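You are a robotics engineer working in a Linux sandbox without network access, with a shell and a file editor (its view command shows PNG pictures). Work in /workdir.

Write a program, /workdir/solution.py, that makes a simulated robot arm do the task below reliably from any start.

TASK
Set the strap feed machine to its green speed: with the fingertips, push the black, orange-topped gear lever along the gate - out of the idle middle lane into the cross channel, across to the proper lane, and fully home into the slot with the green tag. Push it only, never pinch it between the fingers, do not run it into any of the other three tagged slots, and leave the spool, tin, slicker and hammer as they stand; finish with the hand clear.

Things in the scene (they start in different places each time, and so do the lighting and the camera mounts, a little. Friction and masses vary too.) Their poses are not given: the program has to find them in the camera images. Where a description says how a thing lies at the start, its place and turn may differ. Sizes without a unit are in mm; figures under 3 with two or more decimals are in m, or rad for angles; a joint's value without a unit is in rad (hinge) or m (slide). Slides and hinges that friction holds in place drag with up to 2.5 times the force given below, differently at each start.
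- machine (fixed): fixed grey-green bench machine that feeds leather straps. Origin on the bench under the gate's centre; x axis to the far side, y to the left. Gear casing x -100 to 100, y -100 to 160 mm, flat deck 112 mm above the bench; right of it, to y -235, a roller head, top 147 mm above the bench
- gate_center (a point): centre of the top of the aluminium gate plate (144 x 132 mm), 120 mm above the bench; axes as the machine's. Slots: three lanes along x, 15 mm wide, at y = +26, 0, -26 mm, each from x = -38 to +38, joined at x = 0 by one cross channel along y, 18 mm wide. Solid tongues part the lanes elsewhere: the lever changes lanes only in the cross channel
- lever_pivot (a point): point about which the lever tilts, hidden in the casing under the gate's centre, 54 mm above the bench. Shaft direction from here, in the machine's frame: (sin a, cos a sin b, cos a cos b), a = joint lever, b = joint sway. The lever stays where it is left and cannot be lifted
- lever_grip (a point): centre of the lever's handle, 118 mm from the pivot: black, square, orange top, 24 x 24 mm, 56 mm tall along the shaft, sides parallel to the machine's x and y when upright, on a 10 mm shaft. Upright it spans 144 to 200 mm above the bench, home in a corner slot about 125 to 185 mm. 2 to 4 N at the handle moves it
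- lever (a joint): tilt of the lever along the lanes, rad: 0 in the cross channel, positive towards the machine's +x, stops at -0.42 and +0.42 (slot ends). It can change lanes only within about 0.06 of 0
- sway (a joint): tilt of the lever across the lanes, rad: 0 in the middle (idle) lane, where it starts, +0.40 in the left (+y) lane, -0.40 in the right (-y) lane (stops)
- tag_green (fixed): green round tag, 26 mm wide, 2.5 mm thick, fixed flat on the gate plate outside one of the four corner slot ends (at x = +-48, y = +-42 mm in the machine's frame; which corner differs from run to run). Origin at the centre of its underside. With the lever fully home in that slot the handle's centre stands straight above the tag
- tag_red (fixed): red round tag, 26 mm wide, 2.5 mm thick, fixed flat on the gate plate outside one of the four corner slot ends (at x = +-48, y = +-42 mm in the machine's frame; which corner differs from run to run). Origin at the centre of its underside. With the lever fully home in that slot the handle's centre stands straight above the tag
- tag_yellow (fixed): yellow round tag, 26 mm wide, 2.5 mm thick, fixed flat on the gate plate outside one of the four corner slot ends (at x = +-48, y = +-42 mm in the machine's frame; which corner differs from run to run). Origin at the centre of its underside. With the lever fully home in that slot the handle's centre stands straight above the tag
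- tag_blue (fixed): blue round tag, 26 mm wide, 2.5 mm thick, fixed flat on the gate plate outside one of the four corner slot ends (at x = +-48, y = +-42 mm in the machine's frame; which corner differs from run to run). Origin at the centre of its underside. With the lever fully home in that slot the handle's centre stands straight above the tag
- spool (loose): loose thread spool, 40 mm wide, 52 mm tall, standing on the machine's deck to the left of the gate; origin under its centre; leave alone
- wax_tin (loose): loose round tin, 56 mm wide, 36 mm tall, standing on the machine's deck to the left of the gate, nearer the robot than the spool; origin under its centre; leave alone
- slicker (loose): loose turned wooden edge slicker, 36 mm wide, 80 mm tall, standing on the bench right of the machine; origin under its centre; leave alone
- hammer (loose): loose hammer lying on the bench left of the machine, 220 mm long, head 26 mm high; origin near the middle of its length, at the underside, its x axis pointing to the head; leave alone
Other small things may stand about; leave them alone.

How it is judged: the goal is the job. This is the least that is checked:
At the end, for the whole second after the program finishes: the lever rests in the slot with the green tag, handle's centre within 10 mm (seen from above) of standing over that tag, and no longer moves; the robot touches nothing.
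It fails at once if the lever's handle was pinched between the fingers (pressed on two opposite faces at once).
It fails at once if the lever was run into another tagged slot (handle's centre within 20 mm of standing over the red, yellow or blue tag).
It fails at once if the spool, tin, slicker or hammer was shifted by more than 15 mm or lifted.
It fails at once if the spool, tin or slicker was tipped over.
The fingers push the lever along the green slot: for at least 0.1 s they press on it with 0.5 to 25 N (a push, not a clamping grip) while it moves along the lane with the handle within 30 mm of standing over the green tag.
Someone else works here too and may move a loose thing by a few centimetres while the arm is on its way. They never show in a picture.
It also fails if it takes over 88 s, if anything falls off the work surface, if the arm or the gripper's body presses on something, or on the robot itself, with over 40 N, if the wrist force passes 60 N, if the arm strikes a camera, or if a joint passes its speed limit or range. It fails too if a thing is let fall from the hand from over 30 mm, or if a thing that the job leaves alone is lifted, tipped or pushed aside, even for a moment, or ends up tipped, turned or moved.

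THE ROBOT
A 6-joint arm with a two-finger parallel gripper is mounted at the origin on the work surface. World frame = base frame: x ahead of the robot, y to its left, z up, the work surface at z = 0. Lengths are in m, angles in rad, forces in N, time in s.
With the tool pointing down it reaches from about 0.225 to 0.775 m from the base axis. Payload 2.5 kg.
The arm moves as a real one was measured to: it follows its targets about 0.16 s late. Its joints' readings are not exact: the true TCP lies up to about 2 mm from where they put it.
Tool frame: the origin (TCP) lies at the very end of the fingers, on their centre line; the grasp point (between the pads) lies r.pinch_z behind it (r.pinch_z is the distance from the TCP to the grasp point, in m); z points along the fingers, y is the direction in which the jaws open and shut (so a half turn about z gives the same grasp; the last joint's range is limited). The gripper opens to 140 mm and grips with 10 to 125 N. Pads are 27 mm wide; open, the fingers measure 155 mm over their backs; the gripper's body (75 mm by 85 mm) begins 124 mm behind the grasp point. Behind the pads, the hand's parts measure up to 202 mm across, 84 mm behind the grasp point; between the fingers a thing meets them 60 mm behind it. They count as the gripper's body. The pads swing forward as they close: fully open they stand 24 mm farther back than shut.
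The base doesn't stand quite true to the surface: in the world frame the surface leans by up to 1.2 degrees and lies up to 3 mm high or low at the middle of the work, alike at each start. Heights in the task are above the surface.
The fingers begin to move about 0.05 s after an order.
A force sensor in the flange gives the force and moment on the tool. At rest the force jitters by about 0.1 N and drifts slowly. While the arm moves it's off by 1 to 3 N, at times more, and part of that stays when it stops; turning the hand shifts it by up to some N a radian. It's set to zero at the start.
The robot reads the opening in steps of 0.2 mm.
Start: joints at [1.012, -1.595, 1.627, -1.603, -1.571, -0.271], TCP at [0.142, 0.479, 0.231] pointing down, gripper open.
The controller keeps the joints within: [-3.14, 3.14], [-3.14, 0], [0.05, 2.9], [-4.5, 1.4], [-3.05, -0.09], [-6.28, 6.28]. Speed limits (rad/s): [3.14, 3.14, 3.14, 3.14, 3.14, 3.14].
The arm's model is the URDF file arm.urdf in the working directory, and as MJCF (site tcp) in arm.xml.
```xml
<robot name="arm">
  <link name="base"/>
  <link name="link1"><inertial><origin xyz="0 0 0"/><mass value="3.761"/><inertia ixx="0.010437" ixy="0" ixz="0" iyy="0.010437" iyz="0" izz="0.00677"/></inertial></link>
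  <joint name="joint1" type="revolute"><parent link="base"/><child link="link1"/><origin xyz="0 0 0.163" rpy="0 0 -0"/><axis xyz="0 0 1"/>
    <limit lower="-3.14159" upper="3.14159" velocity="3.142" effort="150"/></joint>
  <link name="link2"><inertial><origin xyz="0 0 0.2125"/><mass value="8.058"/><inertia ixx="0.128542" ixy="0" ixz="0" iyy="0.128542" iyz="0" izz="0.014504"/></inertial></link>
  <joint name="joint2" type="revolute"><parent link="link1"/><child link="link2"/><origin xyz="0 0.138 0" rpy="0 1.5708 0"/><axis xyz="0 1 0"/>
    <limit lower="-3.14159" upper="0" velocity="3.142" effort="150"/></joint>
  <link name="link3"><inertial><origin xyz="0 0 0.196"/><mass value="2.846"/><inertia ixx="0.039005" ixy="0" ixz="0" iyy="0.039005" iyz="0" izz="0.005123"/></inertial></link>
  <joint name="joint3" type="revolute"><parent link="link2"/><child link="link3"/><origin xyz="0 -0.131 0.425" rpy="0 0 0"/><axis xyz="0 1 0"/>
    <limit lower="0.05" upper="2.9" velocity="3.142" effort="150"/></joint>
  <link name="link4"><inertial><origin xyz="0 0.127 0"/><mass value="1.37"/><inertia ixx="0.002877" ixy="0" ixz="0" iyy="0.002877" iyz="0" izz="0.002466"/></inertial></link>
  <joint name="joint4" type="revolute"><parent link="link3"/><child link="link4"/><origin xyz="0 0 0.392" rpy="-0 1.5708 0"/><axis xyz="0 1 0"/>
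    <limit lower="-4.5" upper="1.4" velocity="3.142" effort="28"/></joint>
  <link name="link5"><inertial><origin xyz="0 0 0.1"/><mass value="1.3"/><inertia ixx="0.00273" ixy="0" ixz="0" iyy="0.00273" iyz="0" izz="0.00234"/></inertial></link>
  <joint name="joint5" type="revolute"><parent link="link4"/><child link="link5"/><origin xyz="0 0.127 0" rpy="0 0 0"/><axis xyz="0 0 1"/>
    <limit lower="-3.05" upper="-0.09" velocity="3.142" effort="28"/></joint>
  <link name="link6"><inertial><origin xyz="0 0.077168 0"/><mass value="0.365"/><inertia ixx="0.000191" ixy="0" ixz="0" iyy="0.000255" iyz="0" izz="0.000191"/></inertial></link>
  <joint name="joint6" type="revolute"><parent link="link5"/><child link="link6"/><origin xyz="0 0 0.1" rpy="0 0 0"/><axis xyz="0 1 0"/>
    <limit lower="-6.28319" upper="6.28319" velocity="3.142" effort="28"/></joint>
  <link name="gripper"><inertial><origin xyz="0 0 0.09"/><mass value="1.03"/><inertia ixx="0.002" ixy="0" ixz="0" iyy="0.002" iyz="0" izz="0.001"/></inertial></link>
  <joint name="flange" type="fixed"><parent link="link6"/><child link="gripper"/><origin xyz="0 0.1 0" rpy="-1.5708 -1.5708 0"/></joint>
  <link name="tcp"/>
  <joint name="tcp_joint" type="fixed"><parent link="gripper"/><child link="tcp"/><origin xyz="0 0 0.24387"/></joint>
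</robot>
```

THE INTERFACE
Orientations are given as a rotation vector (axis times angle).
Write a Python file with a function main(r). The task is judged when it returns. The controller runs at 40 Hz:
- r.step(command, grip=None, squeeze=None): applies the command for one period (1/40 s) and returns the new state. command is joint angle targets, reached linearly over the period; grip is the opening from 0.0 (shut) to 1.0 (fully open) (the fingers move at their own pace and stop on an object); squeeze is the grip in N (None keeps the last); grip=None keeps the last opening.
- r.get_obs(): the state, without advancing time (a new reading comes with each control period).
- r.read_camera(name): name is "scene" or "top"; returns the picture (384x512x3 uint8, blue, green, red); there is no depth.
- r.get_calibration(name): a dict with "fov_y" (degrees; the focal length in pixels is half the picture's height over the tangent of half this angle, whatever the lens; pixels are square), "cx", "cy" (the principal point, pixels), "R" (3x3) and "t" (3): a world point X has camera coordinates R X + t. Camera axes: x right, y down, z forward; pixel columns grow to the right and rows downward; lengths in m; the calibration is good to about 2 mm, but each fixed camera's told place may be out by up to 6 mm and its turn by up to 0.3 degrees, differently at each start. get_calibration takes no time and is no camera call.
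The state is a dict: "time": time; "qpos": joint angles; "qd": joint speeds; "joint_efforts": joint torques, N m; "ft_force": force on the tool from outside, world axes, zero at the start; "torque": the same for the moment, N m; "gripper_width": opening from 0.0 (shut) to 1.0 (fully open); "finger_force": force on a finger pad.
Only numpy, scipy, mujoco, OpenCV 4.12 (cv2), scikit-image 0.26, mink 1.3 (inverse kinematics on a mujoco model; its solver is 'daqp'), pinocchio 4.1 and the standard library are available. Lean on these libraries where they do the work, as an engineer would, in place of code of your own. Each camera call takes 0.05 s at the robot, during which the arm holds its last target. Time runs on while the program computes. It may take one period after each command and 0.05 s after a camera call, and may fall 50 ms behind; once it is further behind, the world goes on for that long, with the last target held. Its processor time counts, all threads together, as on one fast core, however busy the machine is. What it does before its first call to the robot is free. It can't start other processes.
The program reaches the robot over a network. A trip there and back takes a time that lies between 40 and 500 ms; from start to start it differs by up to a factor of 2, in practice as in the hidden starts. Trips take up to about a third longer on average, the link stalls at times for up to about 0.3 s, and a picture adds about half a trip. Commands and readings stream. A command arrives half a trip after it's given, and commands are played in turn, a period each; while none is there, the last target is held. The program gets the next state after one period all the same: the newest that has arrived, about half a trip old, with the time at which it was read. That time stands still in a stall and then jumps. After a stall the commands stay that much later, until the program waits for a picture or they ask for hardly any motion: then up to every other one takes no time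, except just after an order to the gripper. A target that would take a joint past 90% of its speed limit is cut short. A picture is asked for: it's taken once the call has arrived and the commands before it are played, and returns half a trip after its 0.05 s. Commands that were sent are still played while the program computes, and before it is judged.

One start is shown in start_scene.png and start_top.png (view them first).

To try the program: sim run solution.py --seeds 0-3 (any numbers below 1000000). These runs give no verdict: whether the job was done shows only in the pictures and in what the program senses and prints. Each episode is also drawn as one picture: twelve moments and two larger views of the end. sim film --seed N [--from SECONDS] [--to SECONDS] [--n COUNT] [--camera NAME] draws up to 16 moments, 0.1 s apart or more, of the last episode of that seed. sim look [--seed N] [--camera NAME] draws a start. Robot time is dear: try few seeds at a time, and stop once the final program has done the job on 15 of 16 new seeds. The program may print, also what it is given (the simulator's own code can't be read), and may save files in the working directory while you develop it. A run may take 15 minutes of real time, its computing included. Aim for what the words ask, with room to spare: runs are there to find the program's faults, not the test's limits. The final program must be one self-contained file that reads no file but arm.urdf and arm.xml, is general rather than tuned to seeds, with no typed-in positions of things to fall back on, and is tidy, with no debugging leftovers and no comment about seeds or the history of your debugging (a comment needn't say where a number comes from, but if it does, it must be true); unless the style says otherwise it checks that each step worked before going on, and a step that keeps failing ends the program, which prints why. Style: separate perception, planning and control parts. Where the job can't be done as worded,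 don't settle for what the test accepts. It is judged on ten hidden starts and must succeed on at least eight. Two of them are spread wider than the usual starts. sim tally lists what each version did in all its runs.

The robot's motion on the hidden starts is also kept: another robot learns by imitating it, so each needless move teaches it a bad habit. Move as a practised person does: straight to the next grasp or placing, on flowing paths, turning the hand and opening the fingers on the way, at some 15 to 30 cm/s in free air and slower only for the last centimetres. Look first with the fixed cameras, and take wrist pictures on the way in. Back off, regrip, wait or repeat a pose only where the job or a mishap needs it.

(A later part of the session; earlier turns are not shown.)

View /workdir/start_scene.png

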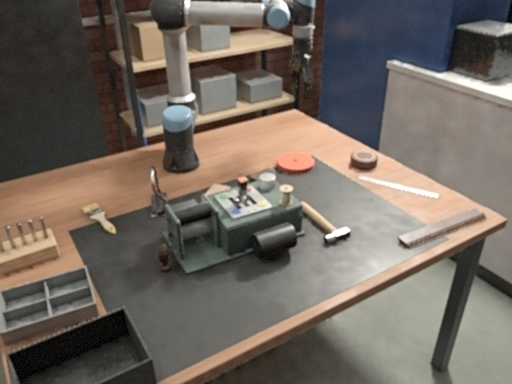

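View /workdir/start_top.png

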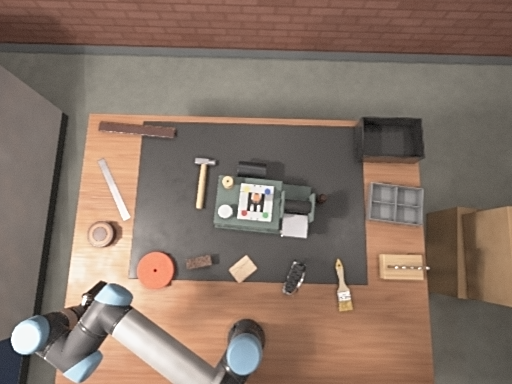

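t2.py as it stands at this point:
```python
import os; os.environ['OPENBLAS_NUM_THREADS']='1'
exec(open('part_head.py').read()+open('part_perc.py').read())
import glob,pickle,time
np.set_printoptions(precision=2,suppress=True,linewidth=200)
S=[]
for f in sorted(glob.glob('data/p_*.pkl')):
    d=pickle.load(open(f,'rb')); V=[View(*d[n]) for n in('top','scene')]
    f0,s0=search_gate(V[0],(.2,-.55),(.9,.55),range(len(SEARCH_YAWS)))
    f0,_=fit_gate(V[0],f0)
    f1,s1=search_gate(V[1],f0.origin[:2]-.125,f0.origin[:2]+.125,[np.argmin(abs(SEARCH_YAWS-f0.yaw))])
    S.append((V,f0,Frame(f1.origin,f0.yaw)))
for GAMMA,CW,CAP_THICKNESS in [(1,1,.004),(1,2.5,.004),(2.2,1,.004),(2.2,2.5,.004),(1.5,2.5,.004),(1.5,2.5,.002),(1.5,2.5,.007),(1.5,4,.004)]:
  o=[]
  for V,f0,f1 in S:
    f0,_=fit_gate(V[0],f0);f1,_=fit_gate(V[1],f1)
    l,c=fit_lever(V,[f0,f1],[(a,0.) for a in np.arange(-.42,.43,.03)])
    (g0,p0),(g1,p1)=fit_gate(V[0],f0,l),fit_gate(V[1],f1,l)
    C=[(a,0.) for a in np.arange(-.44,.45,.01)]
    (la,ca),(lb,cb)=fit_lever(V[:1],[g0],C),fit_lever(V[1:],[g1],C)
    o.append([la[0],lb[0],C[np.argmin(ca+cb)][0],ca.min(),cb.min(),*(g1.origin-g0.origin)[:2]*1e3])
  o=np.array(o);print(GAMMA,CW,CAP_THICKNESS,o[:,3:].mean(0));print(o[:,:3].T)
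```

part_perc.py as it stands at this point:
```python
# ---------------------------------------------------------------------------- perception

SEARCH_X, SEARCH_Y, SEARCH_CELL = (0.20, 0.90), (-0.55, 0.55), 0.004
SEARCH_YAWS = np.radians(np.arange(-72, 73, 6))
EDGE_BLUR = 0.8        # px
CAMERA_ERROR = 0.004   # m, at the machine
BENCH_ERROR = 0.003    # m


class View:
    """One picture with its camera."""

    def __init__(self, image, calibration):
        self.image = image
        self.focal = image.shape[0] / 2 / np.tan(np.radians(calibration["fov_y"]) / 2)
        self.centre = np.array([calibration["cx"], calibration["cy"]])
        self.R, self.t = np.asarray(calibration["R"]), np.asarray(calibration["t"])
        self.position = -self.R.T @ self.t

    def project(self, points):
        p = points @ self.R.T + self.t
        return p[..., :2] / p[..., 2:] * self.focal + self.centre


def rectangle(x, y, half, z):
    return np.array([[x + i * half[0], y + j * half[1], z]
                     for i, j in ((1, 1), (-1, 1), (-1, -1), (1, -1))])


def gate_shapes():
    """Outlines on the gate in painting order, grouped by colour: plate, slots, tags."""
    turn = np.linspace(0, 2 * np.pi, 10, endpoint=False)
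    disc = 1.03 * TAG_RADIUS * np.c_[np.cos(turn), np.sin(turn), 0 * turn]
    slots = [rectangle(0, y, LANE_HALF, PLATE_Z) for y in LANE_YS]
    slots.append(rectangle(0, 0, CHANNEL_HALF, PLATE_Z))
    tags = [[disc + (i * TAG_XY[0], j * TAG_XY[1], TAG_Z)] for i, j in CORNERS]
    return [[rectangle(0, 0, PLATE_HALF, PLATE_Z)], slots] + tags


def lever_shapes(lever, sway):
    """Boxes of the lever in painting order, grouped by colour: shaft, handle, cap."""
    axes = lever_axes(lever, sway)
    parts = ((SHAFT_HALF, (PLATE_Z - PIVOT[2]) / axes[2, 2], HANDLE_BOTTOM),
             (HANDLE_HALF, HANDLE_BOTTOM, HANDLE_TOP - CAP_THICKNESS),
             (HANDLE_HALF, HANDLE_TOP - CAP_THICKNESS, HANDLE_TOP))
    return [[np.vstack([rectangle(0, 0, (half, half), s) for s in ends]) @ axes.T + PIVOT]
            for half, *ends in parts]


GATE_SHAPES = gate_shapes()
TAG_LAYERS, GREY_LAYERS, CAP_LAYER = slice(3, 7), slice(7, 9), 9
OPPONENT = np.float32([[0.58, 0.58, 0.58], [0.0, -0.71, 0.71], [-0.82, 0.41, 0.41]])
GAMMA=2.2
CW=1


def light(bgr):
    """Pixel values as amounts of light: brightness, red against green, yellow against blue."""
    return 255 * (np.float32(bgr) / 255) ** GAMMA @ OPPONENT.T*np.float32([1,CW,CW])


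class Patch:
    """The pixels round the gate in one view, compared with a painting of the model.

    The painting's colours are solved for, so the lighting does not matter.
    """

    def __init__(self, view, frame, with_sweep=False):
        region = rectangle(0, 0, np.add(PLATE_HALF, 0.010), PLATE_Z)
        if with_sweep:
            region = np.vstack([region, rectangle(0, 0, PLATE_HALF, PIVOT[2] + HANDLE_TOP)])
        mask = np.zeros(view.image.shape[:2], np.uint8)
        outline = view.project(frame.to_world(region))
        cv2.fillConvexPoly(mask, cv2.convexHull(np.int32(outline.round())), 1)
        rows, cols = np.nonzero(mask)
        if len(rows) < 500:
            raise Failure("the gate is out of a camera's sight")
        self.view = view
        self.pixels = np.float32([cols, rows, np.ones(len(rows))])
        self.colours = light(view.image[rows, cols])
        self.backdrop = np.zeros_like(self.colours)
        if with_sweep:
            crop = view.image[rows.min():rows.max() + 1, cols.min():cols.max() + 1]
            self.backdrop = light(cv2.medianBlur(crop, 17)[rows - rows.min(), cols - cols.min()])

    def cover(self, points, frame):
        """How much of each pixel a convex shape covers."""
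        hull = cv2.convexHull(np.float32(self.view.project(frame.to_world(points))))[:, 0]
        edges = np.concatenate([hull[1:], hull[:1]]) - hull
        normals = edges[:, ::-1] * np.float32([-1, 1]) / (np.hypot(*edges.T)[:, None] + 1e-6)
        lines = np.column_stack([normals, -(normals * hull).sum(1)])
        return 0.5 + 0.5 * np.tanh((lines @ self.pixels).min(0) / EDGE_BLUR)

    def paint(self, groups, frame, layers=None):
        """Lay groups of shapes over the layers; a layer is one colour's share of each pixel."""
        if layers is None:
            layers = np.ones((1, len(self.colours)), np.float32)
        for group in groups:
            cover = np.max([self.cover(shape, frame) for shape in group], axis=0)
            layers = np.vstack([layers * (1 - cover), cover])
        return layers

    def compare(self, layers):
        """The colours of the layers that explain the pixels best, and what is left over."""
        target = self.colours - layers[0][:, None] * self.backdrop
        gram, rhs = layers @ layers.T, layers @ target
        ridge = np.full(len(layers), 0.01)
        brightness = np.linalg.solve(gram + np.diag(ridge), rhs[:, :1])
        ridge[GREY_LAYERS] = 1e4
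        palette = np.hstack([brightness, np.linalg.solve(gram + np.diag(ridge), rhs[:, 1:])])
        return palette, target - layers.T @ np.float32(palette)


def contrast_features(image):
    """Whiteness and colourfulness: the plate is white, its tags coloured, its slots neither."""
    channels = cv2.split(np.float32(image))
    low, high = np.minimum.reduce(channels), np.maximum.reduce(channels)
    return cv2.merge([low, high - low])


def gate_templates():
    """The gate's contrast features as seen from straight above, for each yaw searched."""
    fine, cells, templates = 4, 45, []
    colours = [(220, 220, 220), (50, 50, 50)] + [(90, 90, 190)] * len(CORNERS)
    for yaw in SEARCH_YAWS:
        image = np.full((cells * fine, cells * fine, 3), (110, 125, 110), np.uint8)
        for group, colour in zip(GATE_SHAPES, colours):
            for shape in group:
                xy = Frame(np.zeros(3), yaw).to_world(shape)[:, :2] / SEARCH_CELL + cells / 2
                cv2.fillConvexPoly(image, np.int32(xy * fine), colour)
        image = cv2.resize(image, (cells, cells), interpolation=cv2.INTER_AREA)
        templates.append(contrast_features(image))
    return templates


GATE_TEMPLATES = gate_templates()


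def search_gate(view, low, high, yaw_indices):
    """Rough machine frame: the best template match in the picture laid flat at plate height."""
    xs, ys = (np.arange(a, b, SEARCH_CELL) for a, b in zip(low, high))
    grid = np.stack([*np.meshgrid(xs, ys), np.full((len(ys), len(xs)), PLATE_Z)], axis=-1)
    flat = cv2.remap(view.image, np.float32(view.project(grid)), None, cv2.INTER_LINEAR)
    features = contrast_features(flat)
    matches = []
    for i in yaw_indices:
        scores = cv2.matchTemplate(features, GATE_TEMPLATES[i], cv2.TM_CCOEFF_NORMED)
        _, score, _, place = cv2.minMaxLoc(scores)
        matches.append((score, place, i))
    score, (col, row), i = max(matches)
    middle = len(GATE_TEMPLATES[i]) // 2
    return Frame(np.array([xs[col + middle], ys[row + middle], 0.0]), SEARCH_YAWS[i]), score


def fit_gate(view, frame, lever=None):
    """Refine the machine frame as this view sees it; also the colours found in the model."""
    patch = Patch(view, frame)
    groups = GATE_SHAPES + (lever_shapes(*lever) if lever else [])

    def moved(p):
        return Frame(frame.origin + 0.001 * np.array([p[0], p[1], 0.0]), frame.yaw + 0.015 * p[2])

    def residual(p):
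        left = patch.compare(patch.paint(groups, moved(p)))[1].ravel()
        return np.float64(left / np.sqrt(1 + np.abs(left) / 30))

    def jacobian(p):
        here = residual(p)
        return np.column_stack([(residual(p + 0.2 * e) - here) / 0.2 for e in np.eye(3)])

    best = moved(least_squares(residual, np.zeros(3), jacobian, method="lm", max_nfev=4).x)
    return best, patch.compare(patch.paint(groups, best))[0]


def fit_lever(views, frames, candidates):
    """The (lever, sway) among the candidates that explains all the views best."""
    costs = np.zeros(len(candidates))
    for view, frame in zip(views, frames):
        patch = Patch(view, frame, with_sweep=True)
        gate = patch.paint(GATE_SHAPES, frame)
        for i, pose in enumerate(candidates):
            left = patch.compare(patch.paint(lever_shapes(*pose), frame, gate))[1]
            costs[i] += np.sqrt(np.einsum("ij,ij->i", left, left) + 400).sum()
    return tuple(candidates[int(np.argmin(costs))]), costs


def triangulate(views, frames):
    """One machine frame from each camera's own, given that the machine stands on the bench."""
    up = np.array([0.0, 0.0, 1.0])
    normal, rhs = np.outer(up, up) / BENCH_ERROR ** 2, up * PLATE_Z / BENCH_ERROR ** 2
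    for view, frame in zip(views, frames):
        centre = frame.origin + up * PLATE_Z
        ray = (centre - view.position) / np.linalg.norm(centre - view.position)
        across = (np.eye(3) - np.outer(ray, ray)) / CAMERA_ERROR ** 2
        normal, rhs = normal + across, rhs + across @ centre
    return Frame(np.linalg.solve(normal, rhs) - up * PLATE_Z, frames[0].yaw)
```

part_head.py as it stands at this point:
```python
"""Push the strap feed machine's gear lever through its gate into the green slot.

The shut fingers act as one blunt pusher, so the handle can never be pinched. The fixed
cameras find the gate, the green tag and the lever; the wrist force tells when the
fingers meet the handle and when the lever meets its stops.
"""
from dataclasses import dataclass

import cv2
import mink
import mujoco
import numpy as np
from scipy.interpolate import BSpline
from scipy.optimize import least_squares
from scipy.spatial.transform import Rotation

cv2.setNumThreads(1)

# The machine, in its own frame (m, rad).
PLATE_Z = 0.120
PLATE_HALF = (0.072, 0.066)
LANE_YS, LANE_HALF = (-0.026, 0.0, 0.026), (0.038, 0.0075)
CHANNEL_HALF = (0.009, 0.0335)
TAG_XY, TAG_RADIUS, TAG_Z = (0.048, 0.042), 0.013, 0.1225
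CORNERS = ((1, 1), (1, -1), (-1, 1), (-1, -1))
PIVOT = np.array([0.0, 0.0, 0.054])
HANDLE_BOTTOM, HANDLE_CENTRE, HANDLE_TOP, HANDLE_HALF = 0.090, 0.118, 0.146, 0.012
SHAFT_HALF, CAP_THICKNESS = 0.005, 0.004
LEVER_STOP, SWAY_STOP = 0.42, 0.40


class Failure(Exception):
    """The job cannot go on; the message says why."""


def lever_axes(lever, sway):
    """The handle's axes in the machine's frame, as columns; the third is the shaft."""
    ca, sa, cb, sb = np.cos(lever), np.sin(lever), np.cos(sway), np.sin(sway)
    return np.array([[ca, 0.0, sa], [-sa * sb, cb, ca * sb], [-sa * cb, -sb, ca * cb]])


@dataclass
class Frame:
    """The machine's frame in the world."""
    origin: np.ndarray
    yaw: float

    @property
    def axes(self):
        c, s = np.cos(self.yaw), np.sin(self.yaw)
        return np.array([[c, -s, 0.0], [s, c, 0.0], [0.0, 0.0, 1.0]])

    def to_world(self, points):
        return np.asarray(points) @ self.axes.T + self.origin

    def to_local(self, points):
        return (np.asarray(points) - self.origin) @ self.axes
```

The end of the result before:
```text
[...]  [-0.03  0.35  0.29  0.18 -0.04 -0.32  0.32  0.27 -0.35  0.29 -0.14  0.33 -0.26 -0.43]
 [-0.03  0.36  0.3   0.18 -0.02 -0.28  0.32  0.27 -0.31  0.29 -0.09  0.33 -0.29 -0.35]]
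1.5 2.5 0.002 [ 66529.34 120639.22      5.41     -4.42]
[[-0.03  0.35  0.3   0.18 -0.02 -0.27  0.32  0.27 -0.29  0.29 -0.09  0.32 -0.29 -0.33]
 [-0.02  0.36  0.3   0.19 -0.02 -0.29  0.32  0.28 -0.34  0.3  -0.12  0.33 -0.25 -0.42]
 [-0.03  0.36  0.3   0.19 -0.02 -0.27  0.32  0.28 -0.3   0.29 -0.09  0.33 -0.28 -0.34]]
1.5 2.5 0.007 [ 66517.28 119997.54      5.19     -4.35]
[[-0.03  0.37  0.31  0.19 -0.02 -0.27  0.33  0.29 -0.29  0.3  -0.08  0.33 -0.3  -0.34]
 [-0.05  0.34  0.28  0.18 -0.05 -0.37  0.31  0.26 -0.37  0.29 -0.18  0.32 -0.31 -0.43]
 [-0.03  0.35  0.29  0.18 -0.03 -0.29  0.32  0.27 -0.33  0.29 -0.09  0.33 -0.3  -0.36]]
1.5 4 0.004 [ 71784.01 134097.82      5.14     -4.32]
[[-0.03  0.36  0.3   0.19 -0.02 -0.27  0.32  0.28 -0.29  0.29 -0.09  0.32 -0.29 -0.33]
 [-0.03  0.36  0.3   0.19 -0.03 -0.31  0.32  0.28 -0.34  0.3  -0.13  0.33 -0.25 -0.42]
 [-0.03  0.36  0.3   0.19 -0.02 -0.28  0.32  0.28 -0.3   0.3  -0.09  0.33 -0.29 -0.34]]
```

```bash
cd /workdir; python - <<'E'
s=open('part_perc.py').read()
a=s.index('OPPONENT =');b=s.index('class Patch')
s=s[:a]+'''# BGR to brightness, red against green, yellow against blue; hue counts more than shading.
OPPONENT = np.float32([[0.58, 0.58, 0.58], [0.0, -2.1, 2.1], [-2.4, 1.2, 1.2]]).T


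'''+s[b:]
s=s.replace("light(view.image[rows, cols])","view.image[rows, cols] @ OPPONENT").replace("light(cv2.medianBlur(crop, 17)[rows - rows.min(), cols - cols.min()])","cv2.medianBlur(crop, 17)[rows - rows.min(), cols - cols.min()] @ OPPONENT")
s=s.replace("for view, frame in zip(views, frames):\n        patch","for view, frame, weight in zip(views, frames, VIEW_WEIGHTS):\n        patch").replace("costs[i] += np.sqrt","costs[i] += weight * np.sqrt").replace("return tuple(candidates[int(np.argmin(costs))]), costs","return candidates[int(np.argmin(costs))]")
s=s.replace("EDGE_BLUR =",'CAMERAS, VIEW_WEIGHTS = ("top", "scene"), (1.0, 0.3)\nEDGE_BLUR =')
open('part_perc.py','w').write(s)
E
sed -i 's/0.005, 0.004/0.005, 0.003/' part_head.py
cat > exp1.py <<'E'

import pickle,time
DT=1/40
def look(r):
    V=[View(r.read_camera(n),r.get_calibration(n)) for n in CAMERAS]
    f0,s0=search_gate(V[0],(.2,-.55),(.9,.55),range(len(SEARCH_YAWS)))
    f0,_=fit_gate(V[0],f0)
    f1,s1=search_gate(V[1],f0.origin[:2]-.125,f0.origin[:2]+.125,[np.argmin(abs(SEARCH_YAWS-f0.yaw))])
    f1,_=fit_gate(V[1],Frame(f1.origin,f0.yaw))
    l=fit_lever(V,[f0,f1],[(a,0.) for a in np.arange(-.42,.43,.03)])
    l=fit_lever(V,[f0,f1],[(a+l[0],0.) for a in np.arange(-.03,.031,.005)])
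    _,p=fit_gate(V[0],f0,l)
    p=p[TAG_LAYERS]
    return triangulate(V,[f0,f1]),l,CORNERS[np.argmin(p[:,1])],V,f0,f1
model=mujoco.MjModel.from_xml_path('arm.xml');data=mujoco.MjData(model)
cfg=mink.Configuration(model);task=mink.FrameTask('tcp','site',1.,1.)
FH=(0.0135,0.0075)
def tip(axis,d,tilt,other):
    top=HANDLE_TOP*np.cos(tilt)-HANDLE_HALF*abs(np.sin(tilt))
    if tilt*d<=0:
        al=HANDLE_TOP*np.sin(tilt)-d*HANDLE_HALF*np.cos(tilt);h=top-.024
    else:
        h=.122*np.cos(tilt)+HANDLE_HALF*abs(np.sin(tilt))
        hc=h-(FH[1]*abs(np.sin(other)) if axis==0 else 0)
        al=(hc*np.sin(tilt)-d*HANDLE_HALF)/np.cos(tilt)
    al-=d*FH[axis]
    return PIVOT+([al,h*np.sin(other),h*np.cos(other)] if axis==0 else [0,al,h])
def main(r):
    F,l,g,V,f0,f1=look(r);print(F,l,g,r.get_obs()['time'])
    o=r.get_obs();cfg.update(o['qpos']);LOG=[];S={'p':F.to_local(cfg.get_transform_frame_to_world('tcp','site').translation()),'yaw':np.radians(73.5),'tag':'go'}
    def step(p,yaw=None):
        if yaw is not None:S['yaw']=yaw
        R=Rotation.from_euler('xz',[np.pi,S['yaw']]).as_matrix()
        task.set_target(mink.SE3.from_rotation_and_translation(mink.SO3.from_matrix(R),F.to_world(p)))
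        for _ in range(2): cfg.integrate_inplace(mink.solve_ik(cfg,[task],1.,'daqp',1e-6),1.)
        o=r.step(cfg.q,grip=0.,squeeze=40);S['p']=np.array(p)
        data.qpos[:]=o['qpos'];mujoco.mj_kinematics(model,data)
        LOG.append((S['tag'],o['time'],np.array(p),F.to_local(data.site_xpos[0]),o['ft_force']@F.axes,o['torque']@F.axes,o['gripper_width'],o['finger_force']))
        return LOG[-1]
    def flow(pts,T,yaw=None):
        P=np.array([S['p']]+pts);k=min(3,len(P)-1);n=len(P)
        sp=BSpline(np.r_[[0]*k,np.linspace(0,1,n-k+1),[1]*k],P,k);y0=S['yaw']
        for t in np.linspace(0,1,int(T/DT))[1:]:
            s=t**3*(10-15*t+6*t*t);step(sp(s),None if yaw is None else y0+(yaw-y0)*s)
    def push(axis,d,t0,t1,other,stop):
        e=np.eye(3)[axis]*d
        P=np.array([S['p']]+[tip(axis,d,t,other) for t in np.linspace(t0,t1,40)]+([tip(axis,d,t1,other)+e*.015] if stop else []))
        u=P@e;x=u[0];base=None;v=0
        while x<u[-1]:
            v=min(v+.2*DT,.008 if (stop and x>u[-1]-.022) else .03)
            x+=v*DT;L=step([np.interp(x,u,P[:,i]) for i in range(3)])
            if base is None:base=L[4]
            if -(L[4]-base)@e>14:print('stop',(L[3]@e-u[-2])*1e3);break
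        for _ in range(16):step(S['p'])
    X,Y,Z=np.eye(3)
    d=-np.sign(l[0]);p=tip(0,d,l[0],0)-d*X*.02
    flow([S['p']+.03*Z,p*[1,1,0]+.3*Z+.08*Y,p+.09*Z,p],3.5,F.yaw)
    S['tag']='p1';push(0,d,l[0],0,0,False)
    S['tag']='r1';p=tip(1,g[1],0,0)-g[1]*Y*.018
    flow([S['p']-d*X*.018,(S['p']-d*X*.018)*[1,0,1]+p*Y*1.1,p-d*X*.02,p],1.5)
    S['tag']='p2';push(1,g[1],0,g[1]*.4,0,True)
    S['tag']='r2';p=tip(0,g[0],0,g[1]*.4)-g[0]*X*.018
    q=S['p']-g[1]*Y*.015
    flow([q,q*[0,1,1]+p*X*1.1,p-g[1]*Y*.02,p],1.5)
    S['tag']='p3';push(0,g[0],0,g[0]*.42,g[1]*.4,True)
    S['tag']='out';q=S['p']-g[0]*X*.015
    flow([q,q+.09*Z,np.array([0,0,.28])+np.array([-.05,-.14,0])@F.axes],1.5)
    for _ in range(12):step(S['p'])
    V2=[View(r.read_camera(n),r.get_calibration(n)) for n in CAMERAS]
    pickle.dump((LOG,l,g,[(v.image,r.get_calibration(n)) for v,n in zip(V2,CAMERAS)]),open('data/e_%d.pkl'%int(F.origin[0]*1e4),'wb'))
E
cat part_head.py part_perc.py exp1.py > dev.py; sim run dev.py --seeds 1-2; ls data/e_*
```

```text
seed 1: ran (20.98 s, 0.17 s of it while the program computed)
  peaks (forces smoothed over 0.04 s; joint_speed as a share of its limit): {'wrist_N': 18.4, 'joint_speed': 0.31}
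  printed:
    Frame(origin=array([ 0.62892659,  0.15700585, -0.0031272 ]), yaw=np.float64(0.17493526353616173)) (np.float64(-0.025000000000000355), 0.0) (1, 1) 0.6083
    stop 0.09475818677492226
seed 2: ran (23.64 s, 0.17 s of it while the program computed)
  peaks (forces smoothed over 0.04 s; joint_speed as a share of its limit): {'wrist_N': 19.64, 'joint_speed': 0.41}
  printed:
    Frame(origin=array([0.56288826, 0.01874933, 0.00134195]), yaw=np.float64(-0.1943900763165153)) (np.float64(0.3049999999999993), 0.0) (1, -1) 0.6333
    stop 10.422579225702332
seed 1 drawn, picture: /workdir/pics/film_16_1.png
seed 2 drawn, picture: /workdir/pics/film_16_2.png
2 run
data/e_5628.pkl
data/e_6289.pkl
```

```bash
cd /workdir; cat > plot.py <<'E'
import pickle,sys,numpy as np
try:
    import matplotlib; print('mpl')
except Exception as e: print(e)
import cv2
def plot(series,W=1800,H=260,t=None,title=''):
    im=np.full((H,W,3),255,np.uint8);lo=min(s.min() for s in series);hi=max(s.max() for s in series)
    for k in np.arange(np.ceil(t[0]),t[-1]):
        x=int((k-t[0])/(t[-1]-t[0])*W);cv2.line(im,(x,0),(x,H),(220,220,220));cv2.putText(im,'%d'%k,(x,H-3),0,.4,(0,0,0))
    st=10**np.floor(np.log10((hi-lo)/2.5));st*= 2 if (hi-lo)/st>12 else 1
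    for v in np.arange(np.ceil(lo/st)*st,hi,st):
        y=int((hi-v)/(hi-lo)*(H-10))+5;cv2.line(im,(0,y),(W,y),(220,220,220));cv2.putText(im,'%g'%round(v,4),(0,y),0,.4,(0,0,0))
    for s,c in zip(series,[(0,0,255),(0,160,0),(255,0,0),(0,0,0)]):
        cv2.polylines(im,[np.int32(np.c_[(t-t[0])/(t[-1]-t[0])*W,(hi-s)/(hi-lo)*(H-10)+5])],False,c,1,cv2.LINE_AA)
    cv2.putText(im,title,(60,15),0,.5,(0,0,0));return im
if __name__=='__main__':
  out=[]
  for f in sys.argv[1:]:
    L=pickle.load(open(f,'rb'))[0]
    t,c,p,F,M=[np.array([l[i] for l in L]) for i in range(1,6)]
    m=t>3.5
    out+=[plot(list(p[m].T*1e3-np.array([[0],[0],[170]])),t=t[m],title='pos'),plot(list(F[m].T),t=t[m],title='F',H=330),plot([-M[m,1]/.244,M[m,0]/.244],t=t[m],title='M/L',H=330)]
  cv2.imwrite('z.png',np.vstack(out))
E
python plot.py data/e_*
```

View /workdir/z.png

View /workdir/pics/film_16_2.png

```text
No module named 'matplotlib'
```

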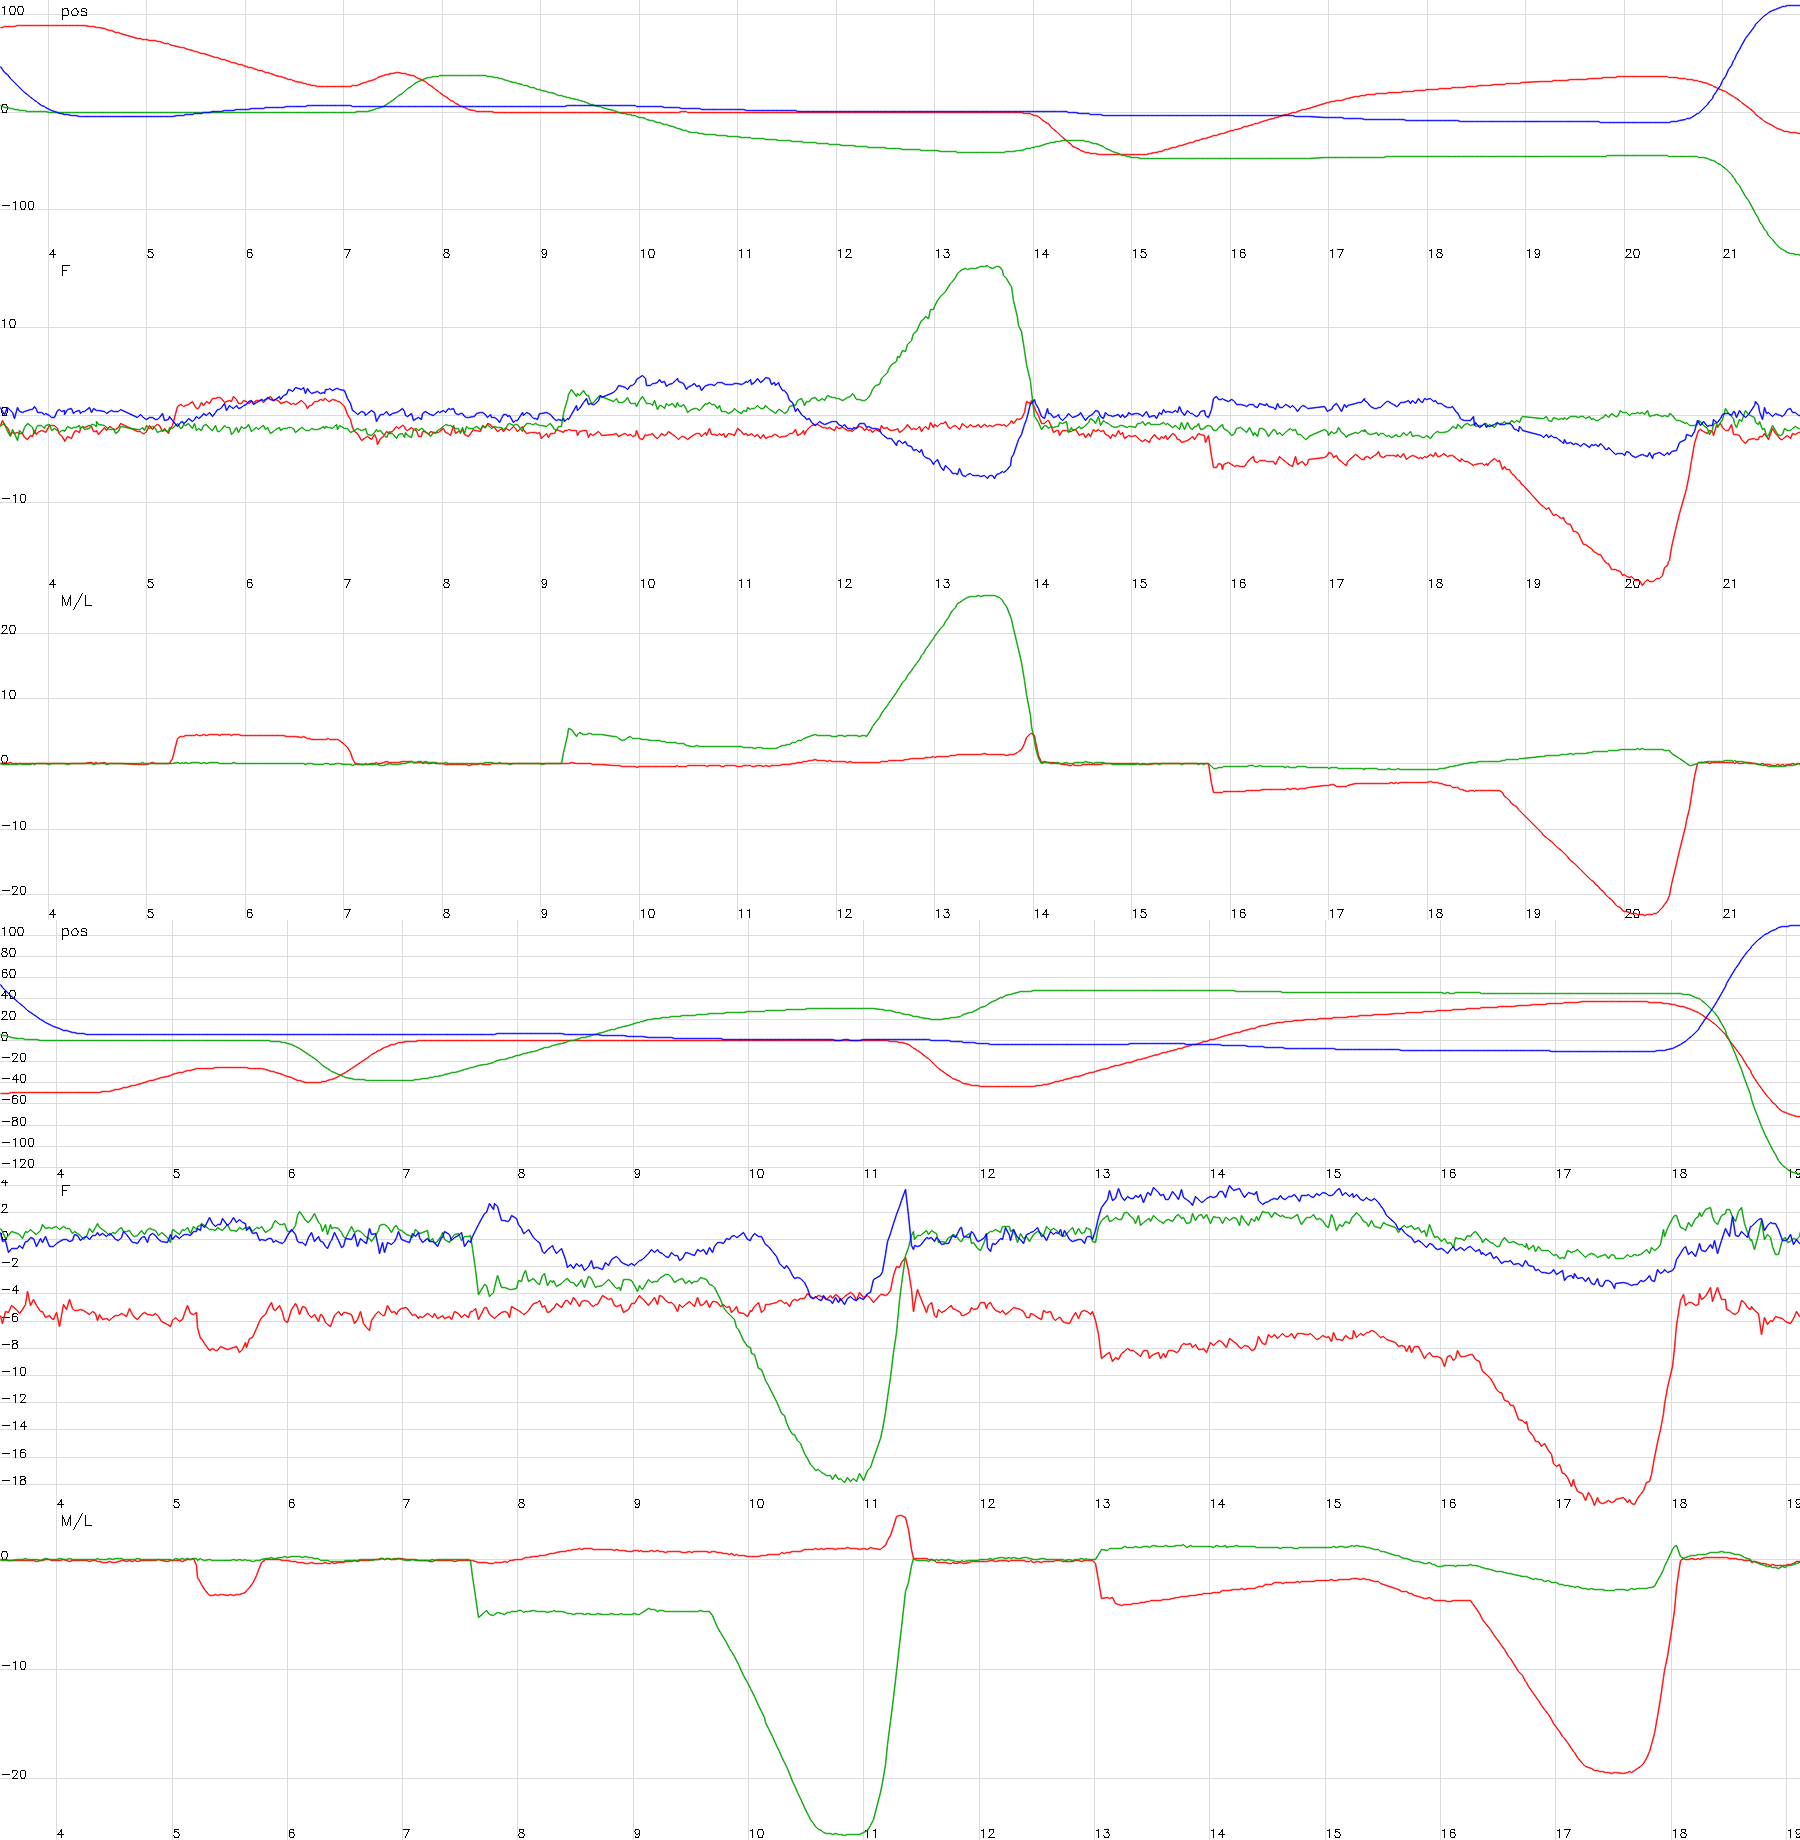

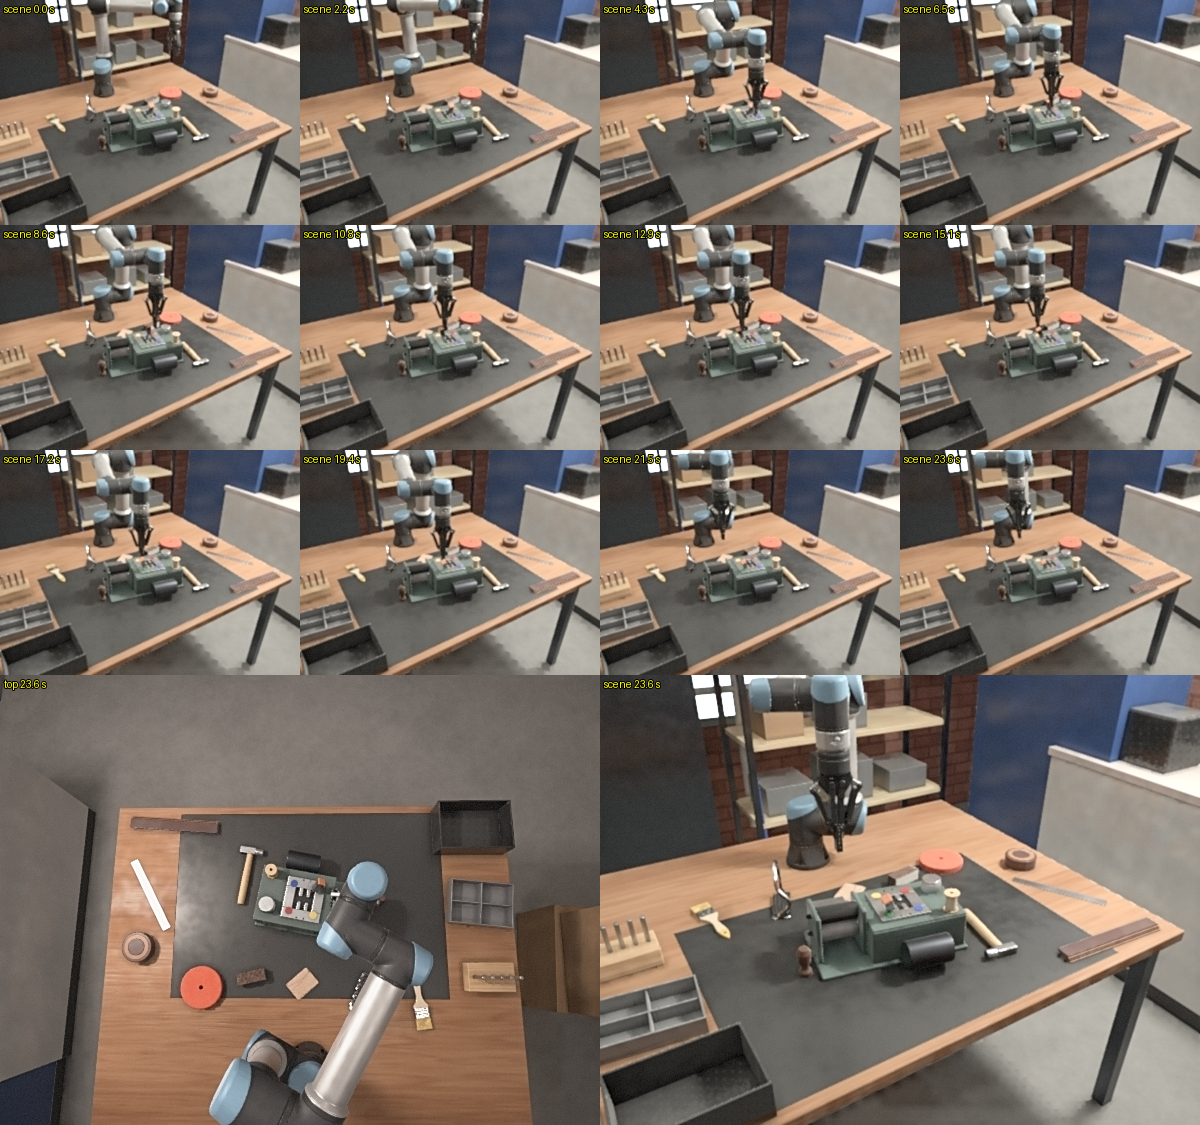

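```bash
cd /workdir; cat > t3.py <<'E'
exec(open('dev.py').read())
import glob
np.set_printoptions(precision=2,suppress=True,linewidth=200)
for f in sorted(glob.glob('data/e_*')):
    L,l,g,ims=pickle.load(open(f,'rb'))
    tag=np.array([x[0] for x in L]);t,c,p,F,M=[np.array([x[i] for x in L]) for i in range(1,6)]
    W=np.c_[-M[:,1],M[:,0]]/.33
    print(f,l,g,'width',L[-1][6], 'closed at',t[np.argmax(np.array([x[6] for x in L])<.01)])
    m=tag=='go'
    print('lag',[(k,np.abs(c[:len(c)-k]-p[k:])[np.isin(tag[:len(c)-k],['go','r1'])].max().round(4)) for k in range(5,14)])
    for name,ax,d,t0,t1,o in(('p1',0,-np.sign(l[0]),l[0],0,0),('p2',1,g[1],0,.4*g[1],0),('p3',0,g[0],0,.42*g[0],.4*g[1])):
        m=tag==name;w=-d*W[m,ax];u=p[m,ax]*d;i=np.argmax(w>.8)
        print(name,'onset',(u[i-1:i+3]-d*tip(ax,d,t0,o)[ax])*1e3,w[i-1:i+3])
        ue=d*tip(ax,d,t1,o)[ax]
        print('   ',[(round((u[k]-ue)*1e3,1),round(w[k],1)) for k in range(len(u)) if k%6==0 and u[k]-ue>-.012].__repr__().replace('np.float64',''), 'cmd-meas',(c[m][-1]-p[m][-1])*1e3)
    V=[View(*x) for x in ims]
    f0,s0=search_gate(V[0],(.2,-.55),(.9,.55),range(len(SEARCH_YAWS)));f0,_=fit_gate(V[0],f0)
    f1,s1=search_gate(V[1],f0.origin[:2]-.125,f0.origin[:2]+.125,[np.argmin(abs(SEARCH_YAWS-f0.yaw))]);f1,_=fit_gate(V[1],Frame(f1.origin,f0.yaw))
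    print(s0,s1,fit_lever(V,[f0,f1],[(g[0]*a,g[1]*b) for a in np.arange(.3,.5,.01) for b in np.arange(.3,.5,.01)]))
E
python t3.py
```

```text
data/e_5628.pkl (np.float64(0.3049999999999993), 0.0) (1, -1) width -0.0 closed at 1.375
lag [(5, np.float64(0.106)), (6, np.float64(0.0916)), (7, np.float64(0.0769)), (8, np.float64(0.0621)), (9, np.float64(0.0471)), (10, np.float64(0.0319)), (11, np.float64(0.0168)), (12, np.float64(0.0136)), (13, np.float64(0.0273))]
p1 onset [0.07 1.34 2.21 2.67] [0.59 2.82 3.09 3.15]
    [((-10.2), (3.2)), ((-6.4), (3.1)), ((-2.0), (2.8))] cmd-meas [-1.97  0.04 -0.42]
p2 onset [2.75 3.44 3.66 4.26] [0.02 1.3  1.75 3.19]
    [((-11.4), (2.3)), ((-7.7), (2.0)), ((-5.8), (2.0)), ((-4.6), (1.9)), ((-3.3), (1.9)), ((-2.3), (1.8)), ((-0.9), (1.8)), ((0.2), (2.0)), ((1.4), (2.7)), ((2.5), (3.3)), ((3.7), (3.2)), ((4.9), (3.2)), ((6.1), (3.1)), ((7.1), (4.3)), ((8.0), (6.9)), ((8.8), (9.2)), ((9.8), (11.9)), ((10.6), (14.2)), ((11.4), (16.6)), ((12.1), (18.6))] cmd-meas [ 0.48 -2.82  0.7 ]
p3 onset [-0.34  0.59  1.22  1.89] [-0.07  2.2   3.31  3.27]
    [((-10.2), (2.5)), ((-6.3), (2.2)), ((-4.8), (2.2)), ((-3.5), (2.2)), ((-2.3), (2.2)), ((-1.2), (2.1)), ((-0.0), (2.2)), ((1.2), (2.7)), ((2.3), (3.0)), ((3.4), (3.0)), ((4.7), (3.3)), ((5.6), (4.9)), ((6.0), (5.7)), ((7.6), (8.3)), ((8.4), (9.8)), ((9.4), (11.4)), ((10.4), (13.2)), ((11.3), (14.8)), ((12.2), (16.3))] cmd-meas [ 2.64 -0.43  1.41]
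0.7126814723014832 0.5077139139175415 (np.float64(0.4300000000000001), np.float64(-0.4100000000000001))
data/e_6289.pkl (np.float64(-0.025000000000000355), 0.0) (1, 1) width -0.0 closed at 1.3667
lag [(5, np.float64(0.0651)), (6, np.float64(0.057)), (7, np.float64(0.0486)), (8, np.float64(0.04)), (9, np.float64(0.0312)), (10, np.float64(0.0223)), (11, np.float64(0.0134)), (12, np.float64(0.0053)), (13, np.float64(0.012))]
p1 onset [2.34 2.55 2.78 2.85] [0.4  1.19 1.55 1.67]
    [((-11.2), (0.1)), ((-6.7), (0.1)), ((-2.3), (0.0)), ((-0.6), (2.0))] cmd-meas [0.41 0.01 0.04]
p2 onset [-6.07 -5.6  -4.97 -4.97] [0.11 1.15 2.51 2.51]
    [((-10.4), (3.6)), ((-7.1), (3.5)), ((-5.7), (3.5)), ((-4.4), (3.5)), ((-3.3), (4.1)), ((-2.4), (6.2)), ((-1.5), (8.7)), ((-0.7), (11.0)), ((0.1), (13.7)), ((0.8), (16.1)), ((1.5), (18.2))] cmd-meas [-0.01  3.02  0.37]
p3 onset [-3.57 -2.86 -2.19 -0.74] [0.27 1.4  2.61 2.56]
    [((-9.8), (1.8)), ((-6.6), (1.6)), ((-5.0), (1.5)), ((-3.7), (1.5)), ((-2.6), (1.4)), ((-1.3), (1.3)), ((-0.1), (1.4)), ((1.0), (1.7)), ((2.1), (2.1)), ((3.0), (2.5)), ((4.0), (2.8)), ((5.2), (2.7)), ((6.4), (2.8)), ((7.3), (4.3)), ((8.4), (6.0)), ((9.4), (7.9)), ((10.3), (9.5)), ((11.3), (11.3)), ((12.3), (12.9)), ((13.0), (14.1))] cmd-meas [1.97 0.18 1.22]
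0.6237930655479431 0.5240347385406494 (np.float64(0.4300000000000001), np.float64(0.39000000000000007))
```

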